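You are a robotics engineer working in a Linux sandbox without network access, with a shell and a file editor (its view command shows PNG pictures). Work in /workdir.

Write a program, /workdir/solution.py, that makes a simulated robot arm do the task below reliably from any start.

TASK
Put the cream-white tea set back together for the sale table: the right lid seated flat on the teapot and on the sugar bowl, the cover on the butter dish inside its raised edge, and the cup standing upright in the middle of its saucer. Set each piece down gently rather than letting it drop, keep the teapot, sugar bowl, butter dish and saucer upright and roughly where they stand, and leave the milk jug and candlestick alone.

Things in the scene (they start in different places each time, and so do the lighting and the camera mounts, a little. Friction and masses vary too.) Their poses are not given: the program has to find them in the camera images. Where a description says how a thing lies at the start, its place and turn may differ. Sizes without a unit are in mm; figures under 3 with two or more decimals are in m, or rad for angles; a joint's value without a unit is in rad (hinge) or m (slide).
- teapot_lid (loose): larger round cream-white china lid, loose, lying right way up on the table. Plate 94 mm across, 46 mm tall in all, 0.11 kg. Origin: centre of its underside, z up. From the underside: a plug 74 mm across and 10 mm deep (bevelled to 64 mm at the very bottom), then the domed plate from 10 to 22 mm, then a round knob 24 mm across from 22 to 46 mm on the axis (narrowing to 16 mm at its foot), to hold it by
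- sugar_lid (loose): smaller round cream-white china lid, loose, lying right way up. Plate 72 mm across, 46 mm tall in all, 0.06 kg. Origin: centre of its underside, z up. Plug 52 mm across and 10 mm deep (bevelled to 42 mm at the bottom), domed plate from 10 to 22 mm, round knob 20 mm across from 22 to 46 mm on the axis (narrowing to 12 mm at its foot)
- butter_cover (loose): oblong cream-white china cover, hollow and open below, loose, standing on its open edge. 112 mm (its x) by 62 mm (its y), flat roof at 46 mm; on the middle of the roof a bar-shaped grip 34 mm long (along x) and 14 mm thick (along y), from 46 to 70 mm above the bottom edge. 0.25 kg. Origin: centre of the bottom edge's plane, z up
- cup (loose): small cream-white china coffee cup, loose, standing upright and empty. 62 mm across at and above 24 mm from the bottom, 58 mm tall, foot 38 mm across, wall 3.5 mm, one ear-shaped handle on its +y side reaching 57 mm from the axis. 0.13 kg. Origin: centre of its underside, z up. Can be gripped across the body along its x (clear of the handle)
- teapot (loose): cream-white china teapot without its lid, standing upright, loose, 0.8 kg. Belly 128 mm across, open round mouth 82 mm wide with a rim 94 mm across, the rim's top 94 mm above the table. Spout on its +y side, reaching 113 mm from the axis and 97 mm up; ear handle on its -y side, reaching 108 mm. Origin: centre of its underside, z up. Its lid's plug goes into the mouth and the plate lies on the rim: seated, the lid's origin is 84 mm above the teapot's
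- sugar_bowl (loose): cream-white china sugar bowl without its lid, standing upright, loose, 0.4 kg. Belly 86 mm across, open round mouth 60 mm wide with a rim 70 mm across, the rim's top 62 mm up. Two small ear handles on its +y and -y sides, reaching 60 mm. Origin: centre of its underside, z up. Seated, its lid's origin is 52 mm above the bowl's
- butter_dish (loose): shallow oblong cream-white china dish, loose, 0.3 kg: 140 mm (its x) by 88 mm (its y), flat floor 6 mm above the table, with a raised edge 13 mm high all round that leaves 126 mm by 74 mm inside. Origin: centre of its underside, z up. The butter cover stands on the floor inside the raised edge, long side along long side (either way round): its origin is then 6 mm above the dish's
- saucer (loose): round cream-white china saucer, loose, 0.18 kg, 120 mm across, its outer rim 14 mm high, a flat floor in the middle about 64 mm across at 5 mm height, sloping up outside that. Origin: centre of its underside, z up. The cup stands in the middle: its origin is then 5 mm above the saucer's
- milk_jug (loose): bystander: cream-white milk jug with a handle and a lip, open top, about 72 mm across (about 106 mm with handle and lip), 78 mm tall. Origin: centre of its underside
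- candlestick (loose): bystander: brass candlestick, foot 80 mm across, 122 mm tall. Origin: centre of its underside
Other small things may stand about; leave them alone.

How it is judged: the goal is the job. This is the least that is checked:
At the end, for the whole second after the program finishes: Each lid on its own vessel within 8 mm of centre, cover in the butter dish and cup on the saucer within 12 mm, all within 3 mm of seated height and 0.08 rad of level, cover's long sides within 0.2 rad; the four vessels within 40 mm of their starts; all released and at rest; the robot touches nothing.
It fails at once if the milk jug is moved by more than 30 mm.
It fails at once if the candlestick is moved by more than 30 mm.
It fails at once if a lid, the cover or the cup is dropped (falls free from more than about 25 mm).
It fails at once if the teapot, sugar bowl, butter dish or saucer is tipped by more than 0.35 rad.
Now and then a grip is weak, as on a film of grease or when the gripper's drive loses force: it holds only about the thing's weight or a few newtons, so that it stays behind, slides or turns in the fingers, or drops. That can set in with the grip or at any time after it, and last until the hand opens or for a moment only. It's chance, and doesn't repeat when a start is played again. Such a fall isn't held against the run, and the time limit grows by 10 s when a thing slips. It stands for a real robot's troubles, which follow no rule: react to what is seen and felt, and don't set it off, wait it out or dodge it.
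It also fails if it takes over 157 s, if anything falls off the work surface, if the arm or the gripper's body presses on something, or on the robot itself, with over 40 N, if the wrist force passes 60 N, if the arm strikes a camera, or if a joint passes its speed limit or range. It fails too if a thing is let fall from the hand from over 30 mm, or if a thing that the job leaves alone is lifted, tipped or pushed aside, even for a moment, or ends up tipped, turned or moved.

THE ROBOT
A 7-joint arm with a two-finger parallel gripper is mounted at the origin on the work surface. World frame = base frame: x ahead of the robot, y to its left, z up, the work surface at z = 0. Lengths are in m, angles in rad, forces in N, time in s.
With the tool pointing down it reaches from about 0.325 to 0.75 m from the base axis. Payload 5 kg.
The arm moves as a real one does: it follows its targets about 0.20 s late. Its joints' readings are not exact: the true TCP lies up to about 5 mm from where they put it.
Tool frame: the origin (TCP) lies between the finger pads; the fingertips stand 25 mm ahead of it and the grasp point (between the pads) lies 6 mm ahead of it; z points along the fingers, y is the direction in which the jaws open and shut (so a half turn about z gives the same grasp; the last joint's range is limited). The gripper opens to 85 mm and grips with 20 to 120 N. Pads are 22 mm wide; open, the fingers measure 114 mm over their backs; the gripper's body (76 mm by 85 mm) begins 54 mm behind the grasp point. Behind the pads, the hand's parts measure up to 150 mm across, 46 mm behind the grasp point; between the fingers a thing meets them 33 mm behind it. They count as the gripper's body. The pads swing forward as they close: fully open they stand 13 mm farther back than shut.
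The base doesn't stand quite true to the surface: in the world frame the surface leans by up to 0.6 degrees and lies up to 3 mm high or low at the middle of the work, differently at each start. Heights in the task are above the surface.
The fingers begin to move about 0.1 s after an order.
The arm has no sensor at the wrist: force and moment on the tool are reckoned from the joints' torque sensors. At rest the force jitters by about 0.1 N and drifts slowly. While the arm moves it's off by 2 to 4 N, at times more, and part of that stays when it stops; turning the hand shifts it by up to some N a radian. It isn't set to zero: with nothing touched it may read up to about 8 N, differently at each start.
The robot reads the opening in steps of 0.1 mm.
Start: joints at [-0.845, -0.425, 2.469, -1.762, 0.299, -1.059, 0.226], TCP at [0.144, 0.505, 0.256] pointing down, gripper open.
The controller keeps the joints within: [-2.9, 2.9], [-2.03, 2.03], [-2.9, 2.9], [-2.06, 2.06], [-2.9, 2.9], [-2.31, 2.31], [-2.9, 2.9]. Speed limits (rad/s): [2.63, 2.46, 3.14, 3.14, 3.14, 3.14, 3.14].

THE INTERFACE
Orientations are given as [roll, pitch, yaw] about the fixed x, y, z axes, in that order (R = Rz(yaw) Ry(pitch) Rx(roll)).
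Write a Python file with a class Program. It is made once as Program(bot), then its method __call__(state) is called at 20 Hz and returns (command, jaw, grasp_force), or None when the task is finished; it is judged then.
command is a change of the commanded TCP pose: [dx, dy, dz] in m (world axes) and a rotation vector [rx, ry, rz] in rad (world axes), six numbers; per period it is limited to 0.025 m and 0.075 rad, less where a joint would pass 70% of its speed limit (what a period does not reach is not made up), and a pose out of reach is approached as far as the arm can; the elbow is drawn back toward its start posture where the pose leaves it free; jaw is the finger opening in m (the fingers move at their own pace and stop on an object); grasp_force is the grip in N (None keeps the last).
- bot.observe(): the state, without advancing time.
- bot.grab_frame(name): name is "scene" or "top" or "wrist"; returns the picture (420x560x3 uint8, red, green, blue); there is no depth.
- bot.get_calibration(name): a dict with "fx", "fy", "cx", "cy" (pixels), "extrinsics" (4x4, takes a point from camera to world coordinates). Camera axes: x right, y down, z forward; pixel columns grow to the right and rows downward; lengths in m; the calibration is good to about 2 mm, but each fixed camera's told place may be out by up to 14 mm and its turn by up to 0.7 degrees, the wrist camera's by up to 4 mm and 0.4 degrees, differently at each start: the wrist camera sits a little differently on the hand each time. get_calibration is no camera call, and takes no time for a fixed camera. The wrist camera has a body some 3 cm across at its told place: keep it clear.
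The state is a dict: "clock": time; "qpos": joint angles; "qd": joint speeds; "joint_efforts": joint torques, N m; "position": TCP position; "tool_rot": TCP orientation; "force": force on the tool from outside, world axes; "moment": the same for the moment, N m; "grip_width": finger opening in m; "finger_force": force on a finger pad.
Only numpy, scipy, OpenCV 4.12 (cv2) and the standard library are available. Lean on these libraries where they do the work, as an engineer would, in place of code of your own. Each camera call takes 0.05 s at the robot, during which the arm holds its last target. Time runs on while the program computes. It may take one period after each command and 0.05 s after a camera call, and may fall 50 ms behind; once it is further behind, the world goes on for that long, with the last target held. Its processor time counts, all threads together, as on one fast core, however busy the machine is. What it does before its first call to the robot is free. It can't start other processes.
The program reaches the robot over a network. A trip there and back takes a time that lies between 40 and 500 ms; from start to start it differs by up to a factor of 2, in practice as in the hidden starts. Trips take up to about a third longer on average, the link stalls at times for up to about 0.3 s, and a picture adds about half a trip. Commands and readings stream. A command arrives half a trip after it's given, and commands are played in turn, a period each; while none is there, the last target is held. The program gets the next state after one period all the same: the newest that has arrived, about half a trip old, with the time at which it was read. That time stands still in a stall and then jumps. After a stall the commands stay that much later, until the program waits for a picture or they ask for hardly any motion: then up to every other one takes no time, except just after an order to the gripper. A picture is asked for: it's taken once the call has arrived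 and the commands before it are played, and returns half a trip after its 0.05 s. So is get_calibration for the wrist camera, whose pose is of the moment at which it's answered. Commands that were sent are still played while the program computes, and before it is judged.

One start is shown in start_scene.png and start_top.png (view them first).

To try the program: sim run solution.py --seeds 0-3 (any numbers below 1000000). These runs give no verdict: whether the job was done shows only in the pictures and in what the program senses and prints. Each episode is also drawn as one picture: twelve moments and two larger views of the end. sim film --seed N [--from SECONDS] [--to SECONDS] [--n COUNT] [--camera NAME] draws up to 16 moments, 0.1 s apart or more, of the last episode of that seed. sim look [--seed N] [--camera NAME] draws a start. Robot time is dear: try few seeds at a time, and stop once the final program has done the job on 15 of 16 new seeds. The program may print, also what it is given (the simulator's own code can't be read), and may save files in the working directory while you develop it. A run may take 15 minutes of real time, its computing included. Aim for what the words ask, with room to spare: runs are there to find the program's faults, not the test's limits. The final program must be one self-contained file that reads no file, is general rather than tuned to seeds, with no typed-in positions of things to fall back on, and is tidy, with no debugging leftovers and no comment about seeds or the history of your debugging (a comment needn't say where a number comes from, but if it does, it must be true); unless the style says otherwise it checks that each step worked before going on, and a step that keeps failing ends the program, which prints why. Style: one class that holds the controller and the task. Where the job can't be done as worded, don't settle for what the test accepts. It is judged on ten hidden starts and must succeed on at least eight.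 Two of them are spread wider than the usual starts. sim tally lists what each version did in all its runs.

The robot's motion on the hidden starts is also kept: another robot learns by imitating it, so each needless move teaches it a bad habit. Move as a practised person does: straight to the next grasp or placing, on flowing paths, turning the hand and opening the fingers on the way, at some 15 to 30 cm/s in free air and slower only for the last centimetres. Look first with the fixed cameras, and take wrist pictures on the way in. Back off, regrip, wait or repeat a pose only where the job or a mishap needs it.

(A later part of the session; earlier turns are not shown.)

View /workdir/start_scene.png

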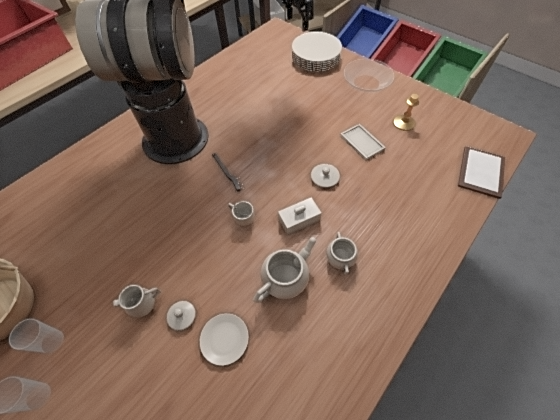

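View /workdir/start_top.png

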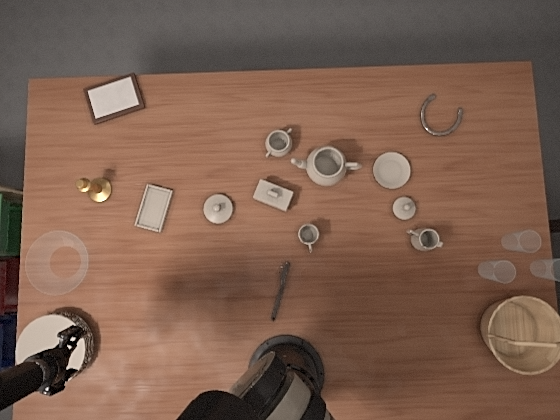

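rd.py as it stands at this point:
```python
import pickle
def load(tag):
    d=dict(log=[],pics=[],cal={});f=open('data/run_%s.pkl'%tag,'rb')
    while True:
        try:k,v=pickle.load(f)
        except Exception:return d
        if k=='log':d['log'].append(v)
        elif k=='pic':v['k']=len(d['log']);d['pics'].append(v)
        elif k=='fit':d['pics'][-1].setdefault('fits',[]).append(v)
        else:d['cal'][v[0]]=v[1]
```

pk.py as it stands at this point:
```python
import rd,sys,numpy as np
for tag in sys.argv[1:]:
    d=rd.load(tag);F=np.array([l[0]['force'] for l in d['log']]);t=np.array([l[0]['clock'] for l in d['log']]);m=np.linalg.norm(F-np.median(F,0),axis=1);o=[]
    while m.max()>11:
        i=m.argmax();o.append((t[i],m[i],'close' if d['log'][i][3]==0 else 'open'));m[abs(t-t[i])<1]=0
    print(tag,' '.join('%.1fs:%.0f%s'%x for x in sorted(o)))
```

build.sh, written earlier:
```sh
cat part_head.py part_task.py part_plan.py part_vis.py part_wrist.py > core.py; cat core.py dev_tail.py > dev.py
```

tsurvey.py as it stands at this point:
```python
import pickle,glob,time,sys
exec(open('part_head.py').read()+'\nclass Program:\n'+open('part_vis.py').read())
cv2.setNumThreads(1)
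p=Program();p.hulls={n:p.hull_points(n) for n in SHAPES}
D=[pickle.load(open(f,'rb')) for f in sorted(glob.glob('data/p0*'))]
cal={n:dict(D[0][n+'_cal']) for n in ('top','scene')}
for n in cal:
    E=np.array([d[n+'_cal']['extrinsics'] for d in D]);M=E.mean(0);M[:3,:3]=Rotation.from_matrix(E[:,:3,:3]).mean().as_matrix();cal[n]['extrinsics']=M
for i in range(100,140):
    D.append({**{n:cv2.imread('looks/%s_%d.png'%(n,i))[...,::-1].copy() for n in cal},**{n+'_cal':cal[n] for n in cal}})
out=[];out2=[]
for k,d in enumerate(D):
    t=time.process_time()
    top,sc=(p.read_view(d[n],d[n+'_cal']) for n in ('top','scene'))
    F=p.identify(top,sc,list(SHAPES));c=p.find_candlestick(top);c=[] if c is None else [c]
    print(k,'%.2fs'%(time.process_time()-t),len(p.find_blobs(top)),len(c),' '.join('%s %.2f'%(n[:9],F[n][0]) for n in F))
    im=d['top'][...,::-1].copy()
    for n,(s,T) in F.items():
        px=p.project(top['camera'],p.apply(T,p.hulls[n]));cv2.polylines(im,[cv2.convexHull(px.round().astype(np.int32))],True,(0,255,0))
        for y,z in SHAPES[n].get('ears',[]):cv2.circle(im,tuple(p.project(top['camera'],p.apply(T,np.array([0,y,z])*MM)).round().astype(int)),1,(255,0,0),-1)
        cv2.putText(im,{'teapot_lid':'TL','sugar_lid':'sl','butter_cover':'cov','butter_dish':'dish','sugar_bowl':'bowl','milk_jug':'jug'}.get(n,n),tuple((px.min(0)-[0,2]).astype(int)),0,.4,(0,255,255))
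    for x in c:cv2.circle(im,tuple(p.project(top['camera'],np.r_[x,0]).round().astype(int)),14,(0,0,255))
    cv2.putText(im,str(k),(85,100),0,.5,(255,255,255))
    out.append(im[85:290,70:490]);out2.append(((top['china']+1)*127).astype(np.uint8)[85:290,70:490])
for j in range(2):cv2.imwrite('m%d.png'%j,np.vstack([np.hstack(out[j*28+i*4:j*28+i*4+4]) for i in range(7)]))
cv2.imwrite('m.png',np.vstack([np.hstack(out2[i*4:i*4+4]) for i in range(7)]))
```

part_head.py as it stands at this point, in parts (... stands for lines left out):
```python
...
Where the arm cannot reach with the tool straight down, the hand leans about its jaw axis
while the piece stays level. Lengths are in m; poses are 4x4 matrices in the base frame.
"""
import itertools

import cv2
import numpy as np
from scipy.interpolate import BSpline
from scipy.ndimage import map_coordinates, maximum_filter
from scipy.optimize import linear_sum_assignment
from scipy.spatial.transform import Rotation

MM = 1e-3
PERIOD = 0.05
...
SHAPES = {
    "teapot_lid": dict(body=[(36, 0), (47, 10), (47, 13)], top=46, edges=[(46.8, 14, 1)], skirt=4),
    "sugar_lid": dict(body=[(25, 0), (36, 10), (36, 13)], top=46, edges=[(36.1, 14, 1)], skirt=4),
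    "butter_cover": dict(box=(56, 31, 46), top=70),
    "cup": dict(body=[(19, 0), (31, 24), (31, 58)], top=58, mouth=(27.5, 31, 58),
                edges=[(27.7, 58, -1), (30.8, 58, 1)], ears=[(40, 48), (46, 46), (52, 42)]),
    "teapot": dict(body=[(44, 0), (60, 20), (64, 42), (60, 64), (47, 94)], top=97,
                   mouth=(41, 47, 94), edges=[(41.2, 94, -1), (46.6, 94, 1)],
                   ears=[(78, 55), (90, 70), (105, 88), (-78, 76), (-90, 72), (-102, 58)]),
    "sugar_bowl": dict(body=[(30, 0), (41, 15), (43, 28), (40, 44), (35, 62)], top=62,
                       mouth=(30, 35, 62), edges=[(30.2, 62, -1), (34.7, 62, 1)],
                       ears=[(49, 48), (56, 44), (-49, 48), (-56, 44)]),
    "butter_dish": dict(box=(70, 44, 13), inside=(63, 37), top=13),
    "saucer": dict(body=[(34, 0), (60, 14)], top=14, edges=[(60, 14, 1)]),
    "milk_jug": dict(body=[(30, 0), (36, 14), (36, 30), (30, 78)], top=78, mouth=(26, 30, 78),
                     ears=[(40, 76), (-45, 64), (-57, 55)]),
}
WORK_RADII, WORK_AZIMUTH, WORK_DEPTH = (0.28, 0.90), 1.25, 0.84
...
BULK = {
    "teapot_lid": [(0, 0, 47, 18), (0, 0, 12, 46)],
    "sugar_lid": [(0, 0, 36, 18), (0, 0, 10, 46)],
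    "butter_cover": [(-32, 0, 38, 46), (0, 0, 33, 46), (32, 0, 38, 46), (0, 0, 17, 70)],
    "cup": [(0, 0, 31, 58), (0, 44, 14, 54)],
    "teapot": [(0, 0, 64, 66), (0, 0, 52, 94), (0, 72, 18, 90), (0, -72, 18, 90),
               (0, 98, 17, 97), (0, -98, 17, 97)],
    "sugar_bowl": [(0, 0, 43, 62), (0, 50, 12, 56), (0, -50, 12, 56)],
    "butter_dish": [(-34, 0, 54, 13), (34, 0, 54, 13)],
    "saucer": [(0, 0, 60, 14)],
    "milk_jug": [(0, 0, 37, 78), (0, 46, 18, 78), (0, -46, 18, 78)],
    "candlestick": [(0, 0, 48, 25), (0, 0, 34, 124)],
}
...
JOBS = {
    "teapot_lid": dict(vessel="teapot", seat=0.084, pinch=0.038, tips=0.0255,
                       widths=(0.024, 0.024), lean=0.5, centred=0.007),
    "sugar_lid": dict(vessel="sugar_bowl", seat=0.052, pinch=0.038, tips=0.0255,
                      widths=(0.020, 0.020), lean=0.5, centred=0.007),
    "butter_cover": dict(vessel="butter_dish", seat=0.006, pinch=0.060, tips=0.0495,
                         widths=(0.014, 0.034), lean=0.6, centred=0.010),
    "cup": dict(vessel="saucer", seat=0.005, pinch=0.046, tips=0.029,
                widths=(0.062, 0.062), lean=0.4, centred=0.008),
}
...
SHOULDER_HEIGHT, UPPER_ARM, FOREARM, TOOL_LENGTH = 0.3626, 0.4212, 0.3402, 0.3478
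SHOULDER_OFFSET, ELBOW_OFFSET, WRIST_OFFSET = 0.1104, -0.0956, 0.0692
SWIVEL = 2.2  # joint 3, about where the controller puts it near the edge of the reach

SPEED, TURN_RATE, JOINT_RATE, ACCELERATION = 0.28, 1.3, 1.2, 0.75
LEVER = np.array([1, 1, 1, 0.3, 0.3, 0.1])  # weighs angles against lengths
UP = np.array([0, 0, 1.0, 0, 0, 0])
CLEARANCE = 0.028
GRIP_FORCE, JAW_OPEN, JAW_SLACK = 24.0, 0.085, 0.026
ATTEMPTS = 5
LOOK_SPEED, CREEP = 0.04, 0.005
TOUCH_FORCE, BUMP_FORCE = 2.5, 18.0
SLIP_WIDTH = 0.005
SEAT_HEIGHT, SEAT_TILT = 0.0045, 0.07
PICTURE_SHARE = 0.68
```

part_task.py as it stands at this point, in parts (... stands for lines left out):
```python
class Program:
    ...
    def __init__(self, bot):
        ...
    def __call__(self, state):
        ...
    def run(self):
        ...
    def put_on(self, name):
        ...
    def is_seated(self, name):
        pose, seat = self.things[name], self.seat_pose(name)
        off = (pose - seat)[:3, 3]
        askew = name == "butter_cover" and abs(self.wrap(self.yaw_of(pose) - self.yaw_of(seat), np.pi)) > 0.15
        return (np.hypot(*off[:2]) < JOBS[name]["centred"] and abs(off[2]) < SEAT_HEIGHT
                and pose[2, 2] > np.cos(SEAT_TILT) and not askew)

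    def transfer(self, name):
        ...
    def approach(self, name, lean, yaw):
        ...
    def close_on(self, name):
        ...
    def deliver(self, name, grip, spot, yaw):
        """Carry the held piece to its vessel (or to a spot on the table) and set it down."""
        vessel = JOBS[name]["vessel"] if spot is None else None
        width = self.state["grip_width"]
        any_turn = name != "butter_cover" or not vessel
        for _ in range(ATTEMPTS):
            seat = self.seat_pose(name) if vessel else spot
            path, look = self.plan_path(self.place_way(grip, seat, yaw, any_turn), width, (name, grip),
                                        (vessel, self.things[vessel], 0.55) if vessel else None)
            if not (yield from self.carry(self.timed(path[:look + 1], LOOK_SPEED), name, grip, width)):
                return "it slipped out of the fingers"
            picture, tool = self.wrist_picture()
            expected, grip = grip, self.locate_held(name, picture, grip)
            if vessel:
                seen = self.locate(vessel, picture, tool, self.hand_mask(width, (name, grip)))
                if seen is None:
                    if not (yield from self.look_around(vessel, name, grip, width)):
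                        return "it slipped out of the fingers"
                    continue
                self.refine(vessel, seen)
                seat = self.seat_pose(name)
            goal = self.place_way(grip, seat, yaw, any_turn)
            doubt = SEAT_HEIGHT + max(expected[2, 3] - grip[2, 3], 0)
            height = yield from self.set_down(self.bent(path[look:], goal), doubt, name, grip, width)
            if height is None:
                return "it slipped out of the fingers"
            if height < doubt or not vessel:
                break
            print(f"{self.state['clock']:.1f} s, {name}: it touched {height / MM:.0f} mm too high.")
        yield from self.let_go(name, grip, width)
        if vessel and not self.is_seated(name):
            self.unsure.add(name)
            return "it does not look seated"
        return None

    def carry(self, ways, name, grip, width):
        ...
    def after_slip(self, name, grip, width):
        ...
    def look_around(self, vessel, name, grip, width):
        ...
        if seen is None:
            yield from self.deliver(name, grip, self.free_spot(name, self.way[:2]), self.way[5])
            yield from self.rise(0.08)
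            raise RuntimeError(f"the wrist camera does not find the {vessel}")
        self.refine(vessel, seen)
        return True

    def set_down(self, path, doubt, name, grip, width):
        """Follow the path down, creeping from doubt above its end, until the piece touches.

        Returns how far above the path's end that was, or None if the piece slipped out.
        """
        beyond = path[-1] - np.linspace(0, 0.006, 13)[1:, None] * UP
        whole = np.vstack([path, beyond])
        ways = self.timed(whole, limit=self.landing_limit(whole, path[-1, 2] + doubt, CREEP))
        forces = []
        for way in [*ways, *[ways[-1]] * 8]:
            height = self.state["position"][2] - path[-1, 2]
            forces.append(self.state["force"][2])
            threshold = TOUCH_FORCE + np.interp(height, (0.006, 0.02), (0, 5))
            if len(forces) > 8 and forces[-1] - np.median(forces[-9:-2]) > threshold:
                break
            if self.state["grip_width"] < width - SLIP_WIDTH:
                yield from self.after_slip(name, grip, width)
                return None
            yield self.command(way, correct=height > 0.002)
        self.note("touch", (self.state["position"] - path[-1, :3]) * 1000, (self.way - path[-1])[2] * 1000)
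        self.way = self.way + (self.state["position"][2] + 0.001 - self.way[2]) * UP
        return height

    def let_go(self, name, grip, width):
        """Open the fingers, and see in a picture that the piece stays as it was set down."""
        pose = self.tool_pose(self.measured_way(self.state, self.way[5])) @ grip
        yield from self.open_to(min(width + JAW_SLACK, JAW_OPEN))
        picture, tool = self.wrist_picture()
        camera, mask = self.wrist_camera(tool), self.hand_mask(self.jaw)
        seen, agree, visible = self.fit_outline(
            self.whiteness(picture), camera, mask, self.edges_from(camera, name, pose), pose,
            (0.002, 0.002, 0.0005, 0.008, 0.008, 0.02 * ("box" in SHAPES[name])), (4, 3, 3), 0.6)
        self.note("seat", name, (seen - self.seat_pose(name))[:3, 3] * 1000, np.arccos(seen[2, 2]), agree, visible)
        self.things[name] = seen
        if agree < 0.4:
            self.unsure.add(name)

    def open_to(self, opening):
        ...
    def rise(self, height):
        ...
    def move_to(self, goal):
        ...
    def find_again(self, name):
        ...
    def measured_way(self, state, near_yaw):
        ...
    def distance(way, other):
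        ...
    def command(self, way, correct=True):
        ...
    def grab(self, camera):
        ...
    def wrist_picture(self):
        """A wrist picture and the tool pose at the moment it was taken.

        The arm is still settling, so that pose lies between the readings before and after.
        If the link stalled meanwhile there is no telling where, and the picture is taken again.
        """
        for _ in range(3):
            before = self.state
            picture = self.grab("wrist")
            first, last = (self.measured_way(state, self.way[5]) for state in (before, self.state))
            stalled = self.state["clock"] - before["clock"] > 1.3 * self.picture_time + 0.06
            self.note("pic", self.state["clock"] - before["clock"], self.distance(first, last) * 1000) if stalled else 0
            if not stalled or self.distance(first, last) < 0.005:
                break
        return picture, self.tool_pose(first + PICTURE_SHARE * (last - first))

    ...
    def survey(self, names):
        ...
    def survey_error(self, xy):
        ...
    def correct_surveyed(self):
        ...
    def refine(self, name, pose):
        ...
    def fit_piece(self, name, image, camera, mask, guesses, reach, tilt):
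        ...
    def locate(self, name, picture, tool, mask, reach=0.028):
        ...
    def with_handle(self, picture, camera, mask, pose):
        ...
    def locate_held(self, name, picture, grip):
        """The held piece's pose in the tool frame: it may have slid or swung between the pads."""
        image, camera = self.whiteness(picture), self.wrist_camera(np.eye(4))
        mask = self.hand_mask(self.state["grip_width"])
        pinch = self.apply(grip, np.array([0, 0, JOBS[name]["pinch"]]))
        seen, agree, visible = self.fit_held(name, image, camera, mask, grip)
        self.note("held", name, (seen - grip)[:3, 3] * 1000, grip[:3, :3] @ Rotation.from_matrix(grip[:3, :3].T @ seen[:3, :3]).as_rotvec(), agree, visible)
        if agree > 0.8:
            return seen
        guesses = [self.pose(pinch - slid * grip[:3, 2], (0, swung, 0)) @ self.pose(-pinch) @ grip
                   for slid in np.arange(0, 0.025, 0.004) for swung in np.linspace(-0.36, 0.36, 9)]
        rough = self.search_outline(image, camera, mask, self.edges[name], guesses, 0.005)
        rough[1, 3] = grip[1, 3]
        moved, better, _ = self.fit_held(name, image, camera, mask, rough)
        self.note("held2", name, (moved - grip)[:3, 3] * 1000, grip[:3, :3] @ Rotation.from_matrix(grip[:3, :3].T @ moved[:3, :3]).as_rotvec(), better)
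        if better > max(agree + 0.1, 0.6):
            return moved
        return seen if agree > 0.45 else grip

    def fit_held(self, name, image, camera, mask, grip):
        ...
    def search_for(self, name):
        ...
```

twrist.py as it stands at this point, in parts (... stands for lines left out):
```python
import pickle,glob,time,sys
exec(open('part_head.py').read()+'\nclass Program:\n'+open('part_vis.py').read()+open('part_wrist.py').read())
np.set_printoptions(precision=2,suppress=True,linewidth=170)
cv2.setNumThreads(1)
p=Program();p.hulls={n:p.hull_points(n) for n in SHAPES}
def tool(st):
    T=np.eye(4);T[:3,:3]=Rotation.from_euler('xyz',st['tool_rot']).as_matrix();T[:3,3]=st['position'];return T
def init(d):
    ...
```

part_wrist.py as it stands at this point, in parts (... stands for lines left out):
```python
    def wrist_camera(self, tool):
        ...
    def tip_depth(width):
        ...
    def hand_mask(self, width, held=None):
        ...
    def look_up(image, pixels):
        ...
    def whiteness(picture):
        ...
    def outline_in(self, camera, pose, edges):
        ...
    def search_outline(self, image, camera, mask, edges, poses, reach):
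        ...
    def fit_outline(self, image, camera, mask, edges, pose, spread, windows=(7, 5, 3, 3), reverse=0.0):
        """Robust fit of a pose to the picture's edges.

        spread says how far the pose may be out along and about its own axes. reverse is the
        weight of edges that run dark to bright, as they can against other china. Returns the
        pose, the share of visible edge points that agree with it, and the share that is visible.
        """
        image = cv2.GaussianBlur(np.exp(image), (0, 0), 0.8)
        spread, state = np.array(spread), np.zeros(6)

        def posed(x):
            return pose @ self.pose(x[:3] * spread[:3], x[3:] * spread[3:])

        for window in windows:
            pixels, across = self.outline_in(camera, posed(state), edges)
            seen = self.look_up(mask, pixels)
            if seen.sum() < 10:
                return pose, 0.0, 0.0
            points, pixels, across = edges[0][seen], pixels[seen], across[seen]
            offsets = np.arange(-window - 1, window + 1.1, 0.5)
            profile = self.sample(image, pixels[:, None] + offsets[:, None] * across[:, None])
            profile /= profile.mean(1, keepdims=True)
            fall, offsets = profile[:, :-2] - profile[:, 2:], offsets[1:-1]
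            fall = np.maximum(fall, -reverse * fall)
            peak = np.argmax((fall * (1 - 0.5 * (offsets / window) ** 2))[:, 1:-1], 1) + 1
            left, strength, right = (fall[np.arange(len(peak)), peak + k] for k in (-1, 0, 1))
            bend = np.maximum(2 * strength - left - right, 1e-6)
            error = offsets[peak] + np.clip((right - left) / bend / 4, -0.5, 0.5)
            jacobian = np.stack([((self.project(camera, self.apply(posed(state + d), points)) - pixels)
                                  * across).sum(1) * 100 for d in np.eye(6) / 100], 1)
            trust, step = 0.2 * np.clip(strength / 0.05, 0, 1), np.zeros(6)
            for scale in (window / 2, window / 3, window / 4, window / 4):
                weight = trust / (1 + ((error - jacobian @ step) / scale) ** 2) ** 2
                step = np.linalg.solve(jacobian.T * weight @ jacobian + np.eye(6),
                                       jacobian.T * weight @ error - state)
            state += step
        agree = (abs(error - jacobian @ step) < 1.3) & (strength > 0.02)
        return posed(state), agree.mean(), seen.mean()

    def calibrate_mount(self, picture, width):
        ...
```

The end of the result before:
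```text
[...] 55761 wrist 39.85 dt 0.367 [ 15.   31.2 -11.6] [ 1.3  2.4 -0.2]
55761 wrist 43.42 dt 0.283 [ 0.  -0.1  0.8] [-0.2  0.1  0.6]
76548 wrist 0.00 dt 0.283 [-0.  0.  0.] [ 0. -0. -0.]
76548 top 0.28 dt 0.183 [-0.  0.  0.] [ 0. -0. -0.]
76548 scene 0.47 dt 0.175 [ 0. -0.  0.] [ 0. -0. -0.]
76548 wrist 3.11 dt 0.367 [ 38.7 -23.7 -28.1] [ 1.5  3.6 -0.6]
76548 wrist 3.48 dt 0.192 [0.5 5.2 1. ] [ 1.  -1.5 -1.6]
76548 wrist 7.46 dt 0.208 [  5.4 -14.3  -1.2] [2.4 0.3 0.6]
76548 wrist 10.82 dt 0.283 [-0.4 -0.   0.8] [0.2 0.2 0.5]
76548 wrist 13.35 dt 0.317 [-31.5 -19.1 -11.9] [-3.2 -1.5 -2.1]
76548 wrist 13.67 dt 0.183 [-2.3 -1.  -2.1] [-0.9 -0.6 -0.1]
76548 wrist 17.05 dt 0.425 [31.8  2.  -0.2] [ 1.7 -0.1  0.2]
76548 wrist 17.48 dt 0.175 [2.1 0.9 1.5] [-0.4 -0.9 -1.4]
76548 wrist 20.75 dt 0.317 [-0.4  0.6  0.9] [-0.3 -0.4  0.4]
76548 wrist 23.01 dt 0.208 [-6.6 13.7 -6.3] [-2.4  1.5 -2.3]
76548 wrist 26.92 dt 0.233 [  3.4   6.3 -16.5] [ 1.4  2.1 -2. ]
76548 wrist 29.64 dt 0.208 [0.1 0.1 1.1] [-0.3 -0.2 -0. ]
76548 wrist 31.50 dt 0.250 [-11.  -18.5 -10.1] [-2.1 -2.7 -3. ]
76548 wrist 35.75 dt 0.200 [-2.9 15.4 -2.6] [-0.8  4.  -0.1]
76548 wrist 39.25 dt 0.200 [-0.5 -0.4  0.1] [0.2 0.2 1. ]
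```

```bash
cd /workdir && cat > fz.py <<'E'
import rd,sys
d=rd.load(sys.argv[1]);a,b=map(float,sys.argv[2:4])
for s,w,t,j in d['log']:
    if a<=s['clock']<=b: print('%.3f cmd %.1f z %.2f F'%(s['clock'],w[2]*1e3,s['position'][2]*1e3),s['force'].round(1),'w %.1f %.0f jaw %.0f'%(s['grip_width']*1e3,s['finger_force'],j*1e3))
E
python3 fz.py 55761 42.7 43.9; echo; python3 fz.py 55761 37.4 38.5; echo; python3 fz.py 76548 10.2 11.2; python3 - <<'E'
import pickle,glob
d=pickle.load(open(sorted(glob.glob('/workdir/data/p1*'))[0],'rb'));print(d.keys(),d['pics'][0].keys(),d['wrist_cal'])
E
```

```text
42.708 cmd 54.4 z 56.52 F [ 1.2 -4.8 -1.2] w 60.7 26 jaw 0
42.758 cmd 54.1 z 56.26 F [ 1.5 -4.5 -1.2] w 60.7 26 jaw 0
42.817 cmd 53.9 z 55.96 F [ 1.3 -4.3 -1.1] w 60.7 26 jaw 0
42.867 cmd 53.6 z 55.70 F [ 1.3 -4.5 -1.6] w 60.7 26 jaw 0
42.917 cmd 53.4 z 55.46 F [ 1.6 -4.8 -1.7] w 60.7 26 jaw 0
42.967 cmd 53.1 z 55.18 F [ 1.5 -4.5 -1.8] w 60.7 26 jaw 0
43.008 cmd 52.9 z 55.00 F [ 1.5 -4.7 -2. ] w 60.7 26 jaw 0
43.058 cmd 52.6 z 54.73 F [ 1.4 -4.6 -1.9] w 60.7 26 jaw 0
43.117 cmd 55.5 z 54.47 F [ 1.  -4.2  3.2] w 60.7 27 jaw 85
43.167 cmd 55.5 z 54.38 F [-1.3 -3.1 14.6] w 60.7 28 jaw 85
43.208 cmd 55.5 z 54.37 F [-2.4 -3.8 18.2] w 60.7 28 jaw 85
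43.250 cmd 55.5 z 54.35 F [-3.4 -4.2 21.6] w 60.7 28 jaw 85
43.317 cmd 55.5 z 54.30 F [-4.9 -5.  28.5] w 60.8 29 jaw 85
43.367 cmd 55.5 z 54.28 F [-5.7 -4.2 32.7] w 60.8 29 jaw 85
43.417 cmd 55.5 z 54.11 F [ 1.2 -4.9 -1.2] w 64.3 0 jaw 85
43.750 cmd 55.9 z 55.13 F [ 0.8 -4.8 -1.5] w 84.9 0 jaw 85
43.800 cmd 57.0 z 55.33 F [ 0.8 -4.8 -1.5] w 84.9 0 jaw 85
43.842 cmd 59.2 z 55.44 F [ 0.8 -4.9 -1.5] w 84.9 0 jaw 85
43.900 cmd 62.9 z 55.49 F [ 0.8 -4.8 -1.5] w 84.9 0 jaw 85

37.458 cmd 46.8 z 50.21 F [ 1.  -5.5 -0.5] w 84.9 0 jaw 0
37.508 cmd 46.8 z 49.68 F [ 1.7 -6.2 -0. ] w 84.9 0 jaw 0
37.550 cmd 47.2 z 49.54 F [ 2.1 -6.9 -0.2] w 84.9 0 jaw 0
37.608 cmd 47.6 z 49.49 F [ 2.  -6.7 -0.1] w 84.9 0 jaw 0
37.658 cmd 48.0 z 49.35 F [ 2.1 -6.3 -0.7] w 84.9 0 jaw 0
37.708 cmd 48.4 z 49.07 F [ 2.5 -6.2 -0.8] w 84.9 0 jaw 0
37.758 cmd 48.8 z 48.71 F [ 2.4 -6.2 -0.6] w 84.9 0 jaw 0
37.808 cmd 49.2 z 48.28 F [ 2.5 -5.8 -0.9] w 84.4 0 jaw 0
37.858 cmd 49.2 z 47.86 F [ 2.6 -5.6 -0.7] w 78.3 0 jaw 0
37.900 cmd 49.2 z 47.56 F [ 2.6 -5.9 -0.5] w 72.8 0 jaw 0
37.950 cmd 49.2 z 47.32 F [ 1.8 -4.6  0.2] w 65.8 0 jaw 0
38.008 cmd 49.3 z 47.28 F [-0.1 -5.3 30.5] w 60.9 20 jaw 0
38.050 cmd 49.7 z 47.36 F [-0.3 -4.4 19.5] w 60.9 21 jaw 0
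38.108 cmd 50.7 z 47.52 F [ 2.4 -5.1 -1.1] w 60.7 26 jaw 0
38.150 cmd 52.9 z 47.68 F [ 2.6 -4.8 -2. ] w 60.7 26 jaw 0
38.183 cmd 56.7 z 47.86 F [ 2.4 -4.8 -2. ] w 60.7 26 jaw 0
38.258 cmd 62.2 z 48.36 F [ 1.8 -5.  -2.2] w 60.7 26 jaw 0
38.292 cmd 69.6 z 48.59 F [ 1.6 -5.2 -2.4] w 60.7 26 jaw 0
38.350 cmd 78.2 z 48.90 F [ 2.  -5.1 -2.6] w 60.7 26 jaw 0
38.392 cmd 87.3 z 49.06 F [ 1.9 -5.3 -2.6] w 60.7 26 jaw 0
38.450 cmd 95.8 z 49.30 F [ 2.1 -5.5 -3. ] w 60.7 26 jaw 0

10.217 cmd 101.9 z 103.79 F [-0.4  3.1  1.1] w 18.7 23 jaw 0
10.267 cmd 101.7 z 103.54 F [-0.4  3.2  0.6] w 18.7 23 jaw 0
10.317 cmd 101.4 z 103.27 F [-0.7  3.2  0.9] w 18.7 23 jaw 0
10.367 cmd 101.2 z 103.01 F [-1.1  3.   1.2] w 18.7 24 jaw 0
10.417 cmd 100.9 z 102.79 F [-1.7  2.5  2.8] w 18.7 24 jaw 0
10.467 cmd 103.6 z 102.64 F [-2.9  3.8 11.9] w 18.7 24 jaw 45
10.483 cmd 103.6 z 102.60 F [-3.1  4.7 15.4] w 18.7 25 jaw 45
10.483 cmd 103.6 z 102.60 F [-3.1  4.7 15.4] w 18.7 25 jaw 45
10.617 cmd 103.6 z 102.54 F [-5.4  4.6 21.6] w 18.7 25 jaw 45
10.667 cmd 103.6 z 102.50 F [-6.6  4.8 25.8] w 18.7 25 jaw 45
10.717 cmd 103.6 z 102.47 F [-7.1  5.3 28.6] w 18.7 26 jaw 45
10.767 cmd 103.6 z 102.46 F [-4.5  4.3 17.4] w 19.2 10 jaw 45
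10.817 cmd 103.7 z 102.35 F [-1.1  3.7  2.4] w 25.8 0 jaw 45
11.200 cmd 104.1 z 103.50 F [-1.   3.2  1.2] w 44.7 0 jaw 45
dict_keys(['st', 'top', 'top_cal', 'scene', 'scene_cal', 'wrist', 'wrist_cal', 'log', 'pics']) dict_keys(['tag', 'im', 't0', 'st', 'k']) {'fx': 444.69543277474895, 'fy': 444.69543277474895, 'cx': 280.9050035618918, 'cy': 206.5910457160019, 'extrinsics': array([[ 9.61356468e-01, -2.65167368e-01, -7.40270727e-02,
         1.58889889e-01],
       [-2.75306629e-01, -9.25919983e-01, -2.58608672e-01,
         5.70220902e-01],
       [ 3.14351430e-05,  2.68995264e-01, -9.63141499e-01,
         3.73215558e-01],
       [ 0.00000000e+00,  0.00000000e+00,  0.00000000e+00,
         1.00000000e+00]])}
```

```bash
cd /workdir && cat > ttime.py <<'E'
import pickle,glob,sys,rd
exec(open('core.py').read())
np.set_printoptions(precision=2,suppress=True,linewidth=170)
p=Program(None)
def herm(b,a,t):
    dq=a['qpos']-b['qpos'];dt=a['clock']-b['clock'];s0,s1=(x['qd']@dq/(dq@dq)*dt for x in (b,a))
    return s0*(t**3-2*t*t+t)+(3*t*t-2*t**3)+s1*(t**3-t*t)
for f in sorted(glob.glob('data/p1*')):
    d=pickle.load(open(f,'rb'));p.lens=d['wrist_cal'];tl=lambda s:p.tool_pose(p.measured_way(s,0))
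    p.mount=np.linalg.inv(tl(d['st']))@p.lens['extrinsics'];p.calibrate_mount(d['wrist'],d['st']['grip_width'])
    top,sc=(p.read_view(d[n],d[n+'_cal']) for n in ('top','scene'));F=p.identify(top,sc,list(SHAPES),[])
    for a,b in zip(d['pics'][::2],d['pics'][1::2]):
        n=min(p.edges,key=lambda n:np.linalg.norm(F[n][:2,3]-b['st']['position'][:2]));m=p.hand_mask(b['st']['grip_width'])
        T,ag,_=p.fit_piece(n,p.whiteness(b['im']),p.wrist_camera(tl(b['st'])),m,[F[n]],.028,.004)
        if a['k']>=len(d['log']):continue
        s0=d['log'][a['k']][0];w0,w1=p.measured_way(s0,0),p.measured_way(a['st'],0);r=[]
        for sh in (.5,1):
            T2,ag2,_=p.fit_piece(n,p.whiteness(a['im']),p.wrist_camera(p.tool_pose(w0+sh*(w1-w0))),m,[T],.028,.004);r.append((T2-T)[:3,3]*1e3)
        u=r[1]-r[0];k=-r[0]@u/(u@u);ts=np.linspace(0,1,101);tau=ts[np.argmin(abs(herm(s0,a['st'],ts)-(.5+.5*k)))];dt=a['st']['clock']-s0['clock']
        print('%-13s'%n,'dt %.3f'%dt,'move %.1f'%(np.linalg.norm(u)*2),'share %.2f tau %.2f  after %.3f'%(.5+.5*k,tau,(1-tau)*dt),'res',r[0]+k*u,'%.2f'%ag2)
for tag in ['78154','55761','76548']:
    print(tag,[('%.2f'%(x['st']['clock']-x['before']['clock']),'%.2f'%herm(x['before'],x['st'],.55)) for x in rd.load(tag)['pics'][3:] if np.linalg.norm(x['st']['position']-x['before']['position'])>.008])
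E
python3 ttime.py
```

```text
butter_cover  dt 0.208 move 19.1 share 0.73 tau 0.62  after 0.079 res [ 0.22  0.25 -0.09] 1.00
saucer        dt 0.183 move 22.0 share 0.63 tau 0.54  after 0.084 res [-0.09  0.36  0.29] 1.00
cup           dt 0.192 move 14.6 share 0.65 tau 0.55  after 0.086 res [ 0.06 -0.02 -0.02] 0.94
sugar_bowl    dt 0.200 move 18.1 share 0.67 tau 0.57  after 0.086 res [ 0.04  0.04 -0.29] 0.94
sugar_lid     dt 0.192 move 27.5 share 0.61 tau 0.51  after 0.094 res [ 0.1  -0.37 -0.36] 1.00
teapot        dt 0.183 move 24.2 share 0.59 tau 0.50  after 0.092 res [-0.1  -0.43  1.07] 0.78
butter_dish   dt 0.200 move 16.3 share 0.63 tau 0.52  after 0.096 res [-0.7   0.21 -0.79] 0.90
teapot_lid    dt 0.225 move 32.4 share 0.67 tau 0.58  after 0.094 res [-0.25 -0.75 -0.48] 1.00
teapot_lid    dt 0.200 move 22.3 share 0.83 tau 0.73  after 0.054 res [-0.61  1.1  -0.72] 1.00
sugar_bowl    dt 0.267 move 28.0 share 0.80 tau 0.69  after 0.083 res [ 0.34  0.8  -0.39] 0.95
teapot_lid    dt 0.250 move 38.3 share 0.67 tau 0.56  after 0.110 res [-0.21 -0.03 -0.15] 1.00
teapot        dt 0.242 move 24.7 share 0.73 tau 0.63  after 0.089 res [-0.17 -0.12 -0.3 ] 0.82
cup           dt 0.242 move 34.7 share 0.69 tau 0.58  after 0.102 res [ 0.16 -0.45 -0.07] 0.99
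butter_dish   dt 0.258 move 40.9 share 0.71 tau 0.60  after 0.103 res [ 0.15  0.22 -0.06] 0.83
sugar_lid     dt 0.242 move 22.1 share 0.72 tau 0.52  after 0.116 res [-1.24  1.32 -0.97] 1.00
butter_cover  dt 0.275 move 20.0 share 0.66 tau 0.52  after 0.132 res [0.18 0.17 0.29] 1.00
saucer        dt 0.250 move 18.3 share 0.68 tau 0.58  after 0.105 res [0.16 0.03 0.32] 1.00
saucer        dt 0.233 move 30.4 share 0.69 tau 0.58  after 0.098 res [-0.06  0.43 -0.53] 1.00
78154 [('0.19', '0.73'), ('0.18', '0.70'), ('0.26', '0.60'), ('0.17', '0.70'), ('0.19', '0.73'), ('0.18', '0.69'), ('0.20', '0.66'), ('0.21', '0.71'), ('0.18', '0.71')]
55761 [('0.33', '0.78'), ('0.28', '0.76'), ('0.28', '0.58'), ('0.40', '0.75'), ('0.28', '0.69'), ('0.27', '0.73'), ('0.28', '0.73'), ('0.28', '0.76'), ('0.28', '0.77'), ('0.37', '0.77')]
76548 [('0.37', '0.74'), ('0.21', '0.73'), ('0.32', '0.72'), ('0.43', '0.75'), ('0.21', '0.64'), ('0.23', '0.65'), ('0.25', '0.73'), ('0.20', '0.74')]
```

```bash
cd /workdir && python3 - <<'E'
import re
def sub(f,a,b):
    s=open(f).read();assert s.count(a)==1,(f,a,s.count(a));open(f,'w').write(s.replace(a,b))
sub('part_head.py','from scipy.interpolate import BSpline','from scipy.interpolate import BSpline, CubicHermiteSpline')
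sub('part_head.py','PICTURE_SHARE = 0.68','PICTURE_MOMENT = 0.57')
sub('part_head.py','LOOK_SPEED, CREEP = 0.04, 0.005','LOOK_SPEED, CREEP, CREEP_LEAD = 0.04, 0.005, 0.0021')
sub('part_task.py','''        return picture, self.tool_pose(first + PICTURE_SHARE * (last - first))
''','''        moved, span = self.state["qpos"] - before["qpos"], self.state["clock"] - before["clock"]
        rates = [state["qd"] @ moved * span / (moved @ moved + 1e-6) for state in (before, self.state)]
        share = CubicHermiteSpline((0, 1), (0, 1), rates)(PICTURE_MOMENT)
        return picture, self.tool_pose(first + share * (last - first))
''')
sub('part_task.py','''            if not (yield from self.carry(self.timed(path[:look + 1], LOOK_SPEED), name, grip, width)):
''','''            near = np.linalg.norm(path[:look + 1, :3] - path[look, :3], axis=1) < 0.005
            ways = self.timed(path[:look + 1], LOOK_SPEED, np.where(near, LOOK_SPEED, SPEED))
            if not (yield from self.carry(ways, name, grip, width)):
''')
s=open('part_task.py').read()
a=s.index('    def set_down');b=s.index('    def let_go')
s=s[:a]+'''    def descent(self, path, depth):
        """The ways along the path, then creeping on down by depth, never far ahead of the arm."""
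        yield from self.timed(path, CREEP, self.landing_limit(path, path[-1, 2], CREEP))[:-2]
        while self.way[2] > path[-1, 2] - depth:
            ahead = self.state["position"][2] - self.way[2] > CREEP_LEAD
            height = self.way[2] - CREEP * PERIOD * (0.25 if ahead else 1)
            yield path[-1] + (height - path[-1, 2]) * UP

    def set_down(self, path, goal, doubt, name, grip, width):
        """Follow the path to goal, creeping from doubt above it, until the piece touches.

        Returns how far above the goal that was, or None if the piece slipped out.
        """
        forces = []
        for way in self.descent(self.bent(path, goal + doubt * UP), doubt + 0.009):
            height = self.state["position"][2] - goal[2]
            forces.append(self.state["force"][2])
            threshold = TOUCH_FORCE + np.interp(height - doubt, (0.002, 0.016), (0, 5))
            if len(forces) > 8 and forces[-1] - np.median(forces[-9:-2]) > threshold:
                break
            if self.state["grip_width"] < width - SLIP_WIDTH:
                yield from self.after_slip(name, grip, width)
                return None
            yield self.command(way, correct=height > doubt)
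        self.note("touch", (self.state["position"] - goal[:3]) * 1000, (self.way - goal)[2] * 1000)
        self.way = self.way + (self.state["position"][2] + 0.001 - self.way[2]) * UP
        return height

'''+s[b:]
open('part_task.py','w').write(s)
sub('part_task.py','self.set_down(self.bent(path[look:], goal), doubt,','self.set_down(path[look:], goal, doubt,')
sub('part_task.py','abs(off[2]) < SEAT_HEIGHT','-0.0065 < off[2] < SEAT_HEIGHT')
sub('part_task.py','if agree > 0.8:\n            return seen','if agree > 0.6:\n            return seen')
sub('part_task.py','if better > max(agree + 0.1, 0.6):','if better > max(agree + 0.25, 0.7):')
sub('part_wrist.py','''        agree = (abs(error - jacobian @ step) < 1.3) & (strength > 0.02)
''','''        distance = np.linalg.norm(self.apply(pose, points) - camera["extrinsics"][:3, 3], axis=1)
        tolerance = np.maximum(0.7 * MM * camera["fx"] / distance, 1.3)
        agree = (abs(error - jacobian @ step) < tolerance) & (strength > 0.02)
''')
E
sh build.sh; cat > refit.py <<'E'
import rd,sys
exec(open('core.py').read())
p=Program(None)
for tag in sys.argv[1:]:
    d=rd.load(tag);p.lens=d['cal']['wrist']
    for x in d['pics'][3:]:
        if abs(x['st']['grip_width']-x['before']['grip_width'])>.005 and 'fits' in x:
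            px,m,r,cam,a=x['fits'][0];p.mount=x['mount']
            n=min(JOBS,key=lambda n:len(p.edges[n][0])!=len(px) or np.abs(p.outline_in(cam,r[0],p.edges_from(cam,n,r[0]))[0]-px).mean()/1e3)
            q=p.fit_outline(p.whiteness(x['im']),cam,p.hand_mask(x['st']['grip_width']),p.edges_from(cam,n,a[0]),*a)
            bad=[p.fit_outline(p.whiteness(x['im']),cam,p.hand_mask(x['st']['grip_width']),p.edges_from(cam,n,a[0]),p.pose(o)@a[0],*a[1:])[1] for o in ((.008,0,0),(0,.008,0),(-.008,0,0),(0,-.008,0),(0,0,.008))]
            print(tag,'%-13s'%n,'%.2f -> %.2f'%(r[1],q[1]),np.round(bad,2))
E
python3 refit.py 78154 55761 76548 46952 19805 49676
```

```text
78154 sugar_lid     0.31 -> 0.40 [0.28 0.39 0.22 0.28 0.24]
78154 butter_cover  0.87 -> 0.95 [0.05 0.24 0.32 0.47 0.9 ]
78154 cup           0.70 -> 0.83 [0.23 0.23 0.22 0.19 0.35]
78154 teapot_lid    0.78 -> 0.84 [0.11 0.16 0.2  0.17 0.56]
55761 sugar_lid     0.61 -> 0.70 [0.12 0.2  0.12 0.16 0.42]
55761 teapot_lid    0.34 -> 0.48 [0.12 0.16 0.11 0.23 0.67]
55761 butter_cover  0.74 -> 0.76 [0.07 0.42 0.07 0.26 0.29]
55761 cup           0.75 -> 0.89 [0.2  0.25 0.28 0.27 0.5 ]
76548 sugar_lid     0.91 -> 0.94 [0.41 0.16 0.15 0.27 0.66]
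76548 butter_cover  1.00 -> 1.00 [0.44 0.44 0.66 0.98 0.95]
76548 cup           0.68 -> 0.89 [0.29 0.19 0.25 0.19 0.45]
76548 teapot_lid    0.63 -> 0.76 [0.3  0.07 0.3  0.11 0.47]
46952 teapot_lid    0.74 -> 0.87 [0.09 0.13 0.24 0.19 0.68]
46952 cup           0.60 -> 0.75 [0.14 0.11 0.15 0.11 0.23]
46952 butter_cover  0.98 -> 0.79 [0.63 0.43 0.05 0.26 0.76]
46952 sugar_lid     0.71 -> 0.85 [0.09 0.19 0.22 0.21 0.65]
19805 sugar_lid     0.95 -> 0.83 [0.17 0.12 0.22 0.13 0.56]
19805 butter_cover  0.75 -> 0.73 [0.05 0.31 0.33 0.36 0.22]
19805 teapot_lid    0.93 -> 0.94 [0.11 0.12 0.22 0.09 0.53]
19805 cup           0.56 -> 0.76 [0.13 0.08 0.19 0.12 0.14]
49676 sugar_lid     0.92 -> 0.86 [0.24 0.24 0.24 0.05 0.66]
49676 teapot_lid    0.82 -> 0.91 [0.2  0.13 0.14 0.1  0.58]
49676 cup           0.62 -> 0.84 [0.21 0.16 0.29 0.19 0.45]
```

```bash
cd /workdir && sed -i 's/if agree < 0.4:/if agree < 0.35:/' part_task.py && sh build.sh && sim run dev.py --seeds 7-9; sim run dev.py --seeds 11-11
```

```text
seed 7: ran (40.96 s, 0.21 s of it while the program computed)
  peaks (forces smoothed over 0.04 s; joint_speed as a share of its limit): {'wrist_N': 33.12, 'joint_speed': 0.36}
  printed:
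    tag 27112
      0.6 cost 1.043
      0.6 grasp cup False 0.100 0.493 0.493
      3.0 pic 0.317 33.323
      3.2 locate cup [ 4.832 -5.239  1.321] 1.321 -0.000 0.958 1.000
      3.2 handle 1.8 -0.087
      4.6 closed cup 0.061 20.165
      8.6 held cup [ 0.468 -0.084  0.373] [-0.     0.002 -0.   ] 0.970 0.344
      8.6 locate saucer [-3.475 -0.254 -4.928] -3.862 -0.000 1.000 0.656
     11.0 touch [0.035 0.017 0.68 ] -1.016
     11.7 pic 0.383 1.155
     11.7 seat cup [ 0.09  -0.621  0.844] 0.001 0.938 0.667
     11.7 cost 1.020
     11.7 grasp sugar_lid False 0.250 -0.107 -0.107
     13.6 locate sugar_lid [-3.279  3.922 -1.078] -4.124 -0.000 1.000 0.990
     15.0 closed sugar_lid 0.019 24.011
     17.6 held sugar_lid [-0.148 -0.154  1.688] [0.001 0.001 0.   ] 0.969 0.677
     17.6 locate sugar_bowl [-3.871 -2.464  2.741] 0.037 -0.000 0.956 0.708
     19.9 touch [0.036 0.027 0.981] -0.693
     20.4 seat sugar_lid [-0.132  0.048  1.003] 0.001 0.900 0.729
     20.4 cost 1.558
     20.4 grasp butter_cover False 0.200 -0.725 0.785
     22.5 locate butter_cover [0.213 0.507 0.133] -1.722 -0.024 1.000 0.898
     23.9 closed butter_cover 0.013 28.283
     26.3 held butter_cover [ 0.294 -0.156 -0.114] [ 0.    -0.005 -0.001] 0.936 0.534
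     26.3 locate butter_dish [ 0.763 -2.865 -0.448] -1.268 0.014 0.933 0.341
     29.1 touch [0.38  0.379 2.225] 0.085
     29.6 seat butter_cover [0.229 0.287 2.151] 0.001 0.905 0.477
     29.6 cost 0.300
     29.6 grasp teapot_lid False 0.100 0.799 0.799
     31.5 locate teapot_lid [ 1.992 -5.138  0.022] -0.436 0.000 1.000 0.927
     32.9 closed teapot_lid 0.023 22.599
     35.1 held teapot_lid [ 2.064 -0.04  -1.932] [-0.     0.006 -0.   ] 0.956 0.708
     35.1 locate teapot [ 2.024 -3.835  4.254] 3.992 -0.000 0.863 0.531
     38.2 touch [ 0.062  0.066 -0.578] -2.322
     38.6 seat teapot_lid [-0.2   -0.146 -0.587] 0.001 0.614 0.729
    The tea set is together.
    trim [0. 0. 0. 0. 0. 0.]
seed 8: ran (50.06 s, 0.22 s of it while the program computed)
  peaks (forces smoothed over 0.04 s; joint_speed as a share of its limit): {'wrist_N': 30.31, 'joint_speed': 0.31}
  printed:
    tag 90473
      0.7 cost 0.240
      0.7 grasp teapot_lid False 0.050 1.093 1.093
      4.0 pic 0.392 57.080
      4.2 locate teapot_lid [-11.549   1.538  -1.297] -1.297 0.000 1.000 0.781
      5.7 closed teapot_lid 0.023 22.388
      7.9 held teapot_lid [-1.022 -0.11   1.129] [0.    0.022 0.   ] 0.868 0.708
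      7.9 locate teapot [-2.171  1.539 -1.162] -2.386 -0.000 0.639 0.635
     10.7 touch [ 0.094  0.2   -0.491] -2.332
     11.4 pic 0.400 1.248
     11.4 seat teapot_lid [ 0.668  0.71  -0.565] 0.002 0.714 0.729
     11.4 cost 0.716
     11.4 grasp cup False -0.000 0.493 0.493
     13.3 locate cup [ 0.502  0.626 -1.774] -3.577 -0.000 0.990 1.000
     13.3 handle 1.8 0.000
     14.8 closed cup 0.061 21.056
     16.6 held cup [ 0.958  0.029 -1.364] [ 0.001 -0.005  0.   ] 0.931 0.302
     16.6 locate saucer [-2.954  3.604 -2.386] -4.796 -0.000 0.935 0.646
     19.1 touch [0.162 0.276 2.058] 0.333
     19.5 seat cup [0.231 0.326 2.025] 0.000 0.937 0.656
     19.5 cost 0.000
     19.5 grasp sugar_lid False -0.000 0.493 0.493
     21.9 locate sugar_lid [-2.279  4.452 -0.866] -3.523 0.000 1.000 0.854
     23.4 closed sugar_lid 0.019 22.969
     25.2 held sugar_lid [-0.992  0.089  0.492] [-0.     0.018 -0.   ] 0.949 0.615
     25.2 locate sugar_bowl [1.969 3.515 1.359] -1.796 -0.000 0.828 0.604
     28.4 touch [ 0.043  0.152 -2.757] -4.413
     28.8 seat sugar_lid [ 0.627 -0.023 -2.953] 0.003 1.000 0.656
     28.8 cost 54.457
     28.8 grasp butter_cover True 0.400 0.393 0.293
     31.4 locate butter_cover [ 0.955 11.905  1.785] -1.089 -0.002 1.000 1.000
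     32.9 closed butter_cover 0.033 24.808
     35.0 held butter_cover [-0.868  0.203 -0.567] [-0.001 -0.01   0.   ] 0.889 0.818
     36.9 touch [0.044 0.155 2.391] 0.660
     37.4 seat butter_cover [-57.02  168.993  -4.441] 0.001 0.823 0.705
     37.4 cost 3.721
     37.4 grasp butter_cover False -0.350 -1.281 -0.965
     39.7 locate butter_cover [ 0.64   1.766 -2.077] -2.777 -0.003 1.000 0.773
     41.7 closed butter_cover 0.013 26.805
     43.6 pic 0.333 17.522
     43.8 held butter_cover [-0.175  0.309  0.254] [-0.002 -0.002  0.001] 0.818 0.500
     43.8 locate butter_dish [0.353 3.491 0.85 ] -1.409 0.000 0.908 0.492
     47.2 touch [ 0.153  0.118 -2.083] -3.832
     47.7 seat butter_cover [ 0.541 -0.64  -2.081] 0.000 0.974 0.432
    The tea set is together.
    trim [0. 0. 0. 0. 0. 0.]
seed 9: ran (41.14 s, 0.24 s of it while the program computed)
  peaks (forces smoothed over 0.04 s; joint_speed as a share of its limit): {'wrist_N': 49.08, 'joint_speed': 0.28}
  printed:
    tag 06295
      0.6 cost 0.171
      0.6 grasp teapot_lid False -0.000 1.093 1.093
      2.8 locate teapot_lid [ -5.869 -11.432  -3.103] -3.103 0.000 1.000 0.833
      4.2 closed teapot_lid 0.023 16.210
      6.8 held teapot_lid [-0.886 -0.113 -0.658] [ 0.001 -0.003 -0.   ] 0.845 0.604
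      6.8 locate teapot [ 0.785  2.757 -1.916] -4.724 0.000 0.909 0.573
      9.7 touch [0.092 0.202 0.603] -1.211
     10.1 seat teapot_lid [-0.031 -0.15   0.607] 0.001 0.614 0.594
     10.1 cost 0.398
     10.1 grasp sugar_lid False -0.000 0.293 0.293
     12.1 locate sugar_lid [-4.397 -2.617 -0.845] -4.928 0.000 1.000 0.906
     13.7 closed sugar_lid 0.019 23.197
     15.5 held sugar_lid [ 0.283 -0.13  -0.648] [ 0.001 -0.013 -0.   ] 0.902 0.635
     15.5 locate sugar_bowl [0.905 2.423 3.401] -1.216 -0.000 0.800 0.625
     18.9 touch [ 0.082  0.198 -3.069] -4.991
     19.4 seat sugar_lid [-0.938  0.201 -3.036] 0.000 0.896 0.698
     19.4 cost 3.521
     19.4 grasp butter_cover False 0.500 0.453 1.451
     21.9 pic 0.333 33.927
     22.1 locate butter_cover [2.271 2.219 4.626] 1.536 0.024 1.000 1.000
     23.5 closed butter_cover 0.033 25.621
     26.1 held butter_cover [-0.273  0.044  0.134] [-0.    -0.008 -0.001] 0.917 0.818
     26.1 locate butter_dish [-0.065 -0.278  1.211] -0.523 -0.019 0.908 0.576
     28.7 touch [0.035 0.182 0.133] -1.709
     29.2 seat butter_cover [-0.203  0.053 -0.022] 0.003 0.877 0.739
     29.2 cost 0.516
     29.2 grasp cup False -0.000 0.432 0.432
     31.2 locate cup [-1.187 -0.055 -1.582] -3.366 -0.000 0.938 1.000
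     31.2 handle 1.8 0.000
     32.6 closed cup 0.062 19.796
     35.3 held cup [ 0.744  0.047 -0.16 ] [ 0.    -0.002  0.   ] 1.000 0.333
     35.3 locate saucer [-0.628  2.623 -0.88 ] -4.244 0.000 1.000 0.615
     38.1 touch [0.032 0.19  0.081] -1.990
     38.8 pic 0.333 1.652
     38.8 seat cup [0.201 0.581 0.122] 0.000 0.855 0.646
    The tea set is together.
    trim [0. 0. 0. 0. 0. 0.]
seed 7 drawn, picture: /workdir/pics/film_32_7.png
seed 8 drawn, picture: /workdir/pics/film_32_8.png
seed 9 drawn, picture: /workdir/pics/film_32_9.png
3 run
seed 11: ran (44.18 s, 0.34 s of it while the program computed)
  peaks (forces smoothed over 0.04 s; joint_speed as a share of its limit): {'wrist_N': 42.01, 'joint_speed': 0.39}
  printed:
    tag 02987
      0.8 cost 1.712
      0.8 grasp cup False 0.300 1.093 1.293
      3.5 locate cup [10.88   5.978 -2.888] -2.888 -0.000 0.958 1.000
      3.5 handle 1.7975556 0.000
      5.3 closed cup 0.063 19.800
      9.1 held cup [-0.203 -0.142  0.812] [-0.     0.003 -0.   ] 0.902 0.427
      9.1 locate saucer [-0.121 -0.793  0.212] -2.202 0.000 1.000 0.708
     11.5 touch [0.044 0.038 0.916] -1.181
     12.1 seat cup [ 0.285 -1.066  0.875] 0.002 0.899 0.719
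     12.1 cost 10.235
     12.1 grasp butter_cover False 0.150 1.058 -0.845
     14.1 locate butter_cover [-3.144  2.256 -3.537] -5.783 -0.006 1.000 0.841
     15.8 closed butter_cover 0.014 28.608
     19.2 pic 0.367 16.616
     19.5 held butter_cover [ 0.823  0.193 -1.797] [-0.001  0.004 -0.   ] 0.979 0.545
     19.5 locate butter_dish [ 0.345 -0.464 -0.226] -3.527 -0.022 0.855 0.576
     22.5 touch [0.07  0.207 0.186] -1.564
     23.0 seat butter_cover [-0.113 -0.215  0.185] 0.000 0.714 0.477
     23.0 cost 0.000
     23.0 grasp sugar_lid False -0.000 -0.868 -0.868
     25.2 locate sugar_lid [-1.939 -2.355 -3.538] -6.780 0.000 0.989 0.927
     26.7 closed sugar_lid 0.019 22.944
     28.3 held sugar_lid [-1.676  0.241 -1.857] [-0.001 -0.003 -0.   ] 0.738 0.635
     28.3 locate sugar_bowl [-2.301  0.955 -2.135] -6.983 0.000 0.792 0.750
     31.0 touch [0.27  0.333 2.466] 0.352
     31.6 seat sugar_lid [-0.933 -1.001  2.468] 0.001 0.615 0.677
     31.6 cost 0.627
     31.6 grasp teapot_lid False 0.100 -0.668 -0.268
     33.6 locate teapot_lid [-2.923 -0.186 -2.01 ] -6.885 0.000 1.000 0.917
     35.1 closed teapot_lid 0.023 37.520
     37.9 held teapot_lid [ 0.679  0.698 -2.834] [-0.005 -0.008  0.   ] 0.681 0.719
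     37.9 locate teapot [ 3.426 -1.237 -1.316] -6.314 -0.000 0.862 0.604
     41.2 touch [0.059 0.241 0.903] -1.104
     41.8 seat teapot_lid [-0.381 -1.221  0.879] 0.001 0.592 0.740
    The tea set is together.
    trim [0. 0. 0. 0. 0. 0.]
seed 11 drawn, picture: /workdir/pics/film_33_11.png
1 run
```

```bash
cd /workdir && python3 pk.py 27112 90473 06295 02987
```

View /workdir/pics/film_32_8.png

```text
27112 4.6s:33close 11.2s:26open 20.1s:16open 23.9s:23close 29.3s:35open 32.9s:20close 38.4s:26open
90473 5.7s:23close 10.9s:27open 14.8s:29close 19.2s:32open 23.4s:16close 28.6s:24open 32.9s:18close 37.1s:25open 47.4s:18open
06295 4.2s:18close 9.8s:18open 19.1s:43open 23.5s:32close 28.9s:14open 32.6s:30close 38.4s:52open
02987 5.3s:27close 11.7s:28open 15.8s:24close 22.7s:20open 26.7s:12close 31.2s:45open 35.1s:39close 41.5s:29open
```

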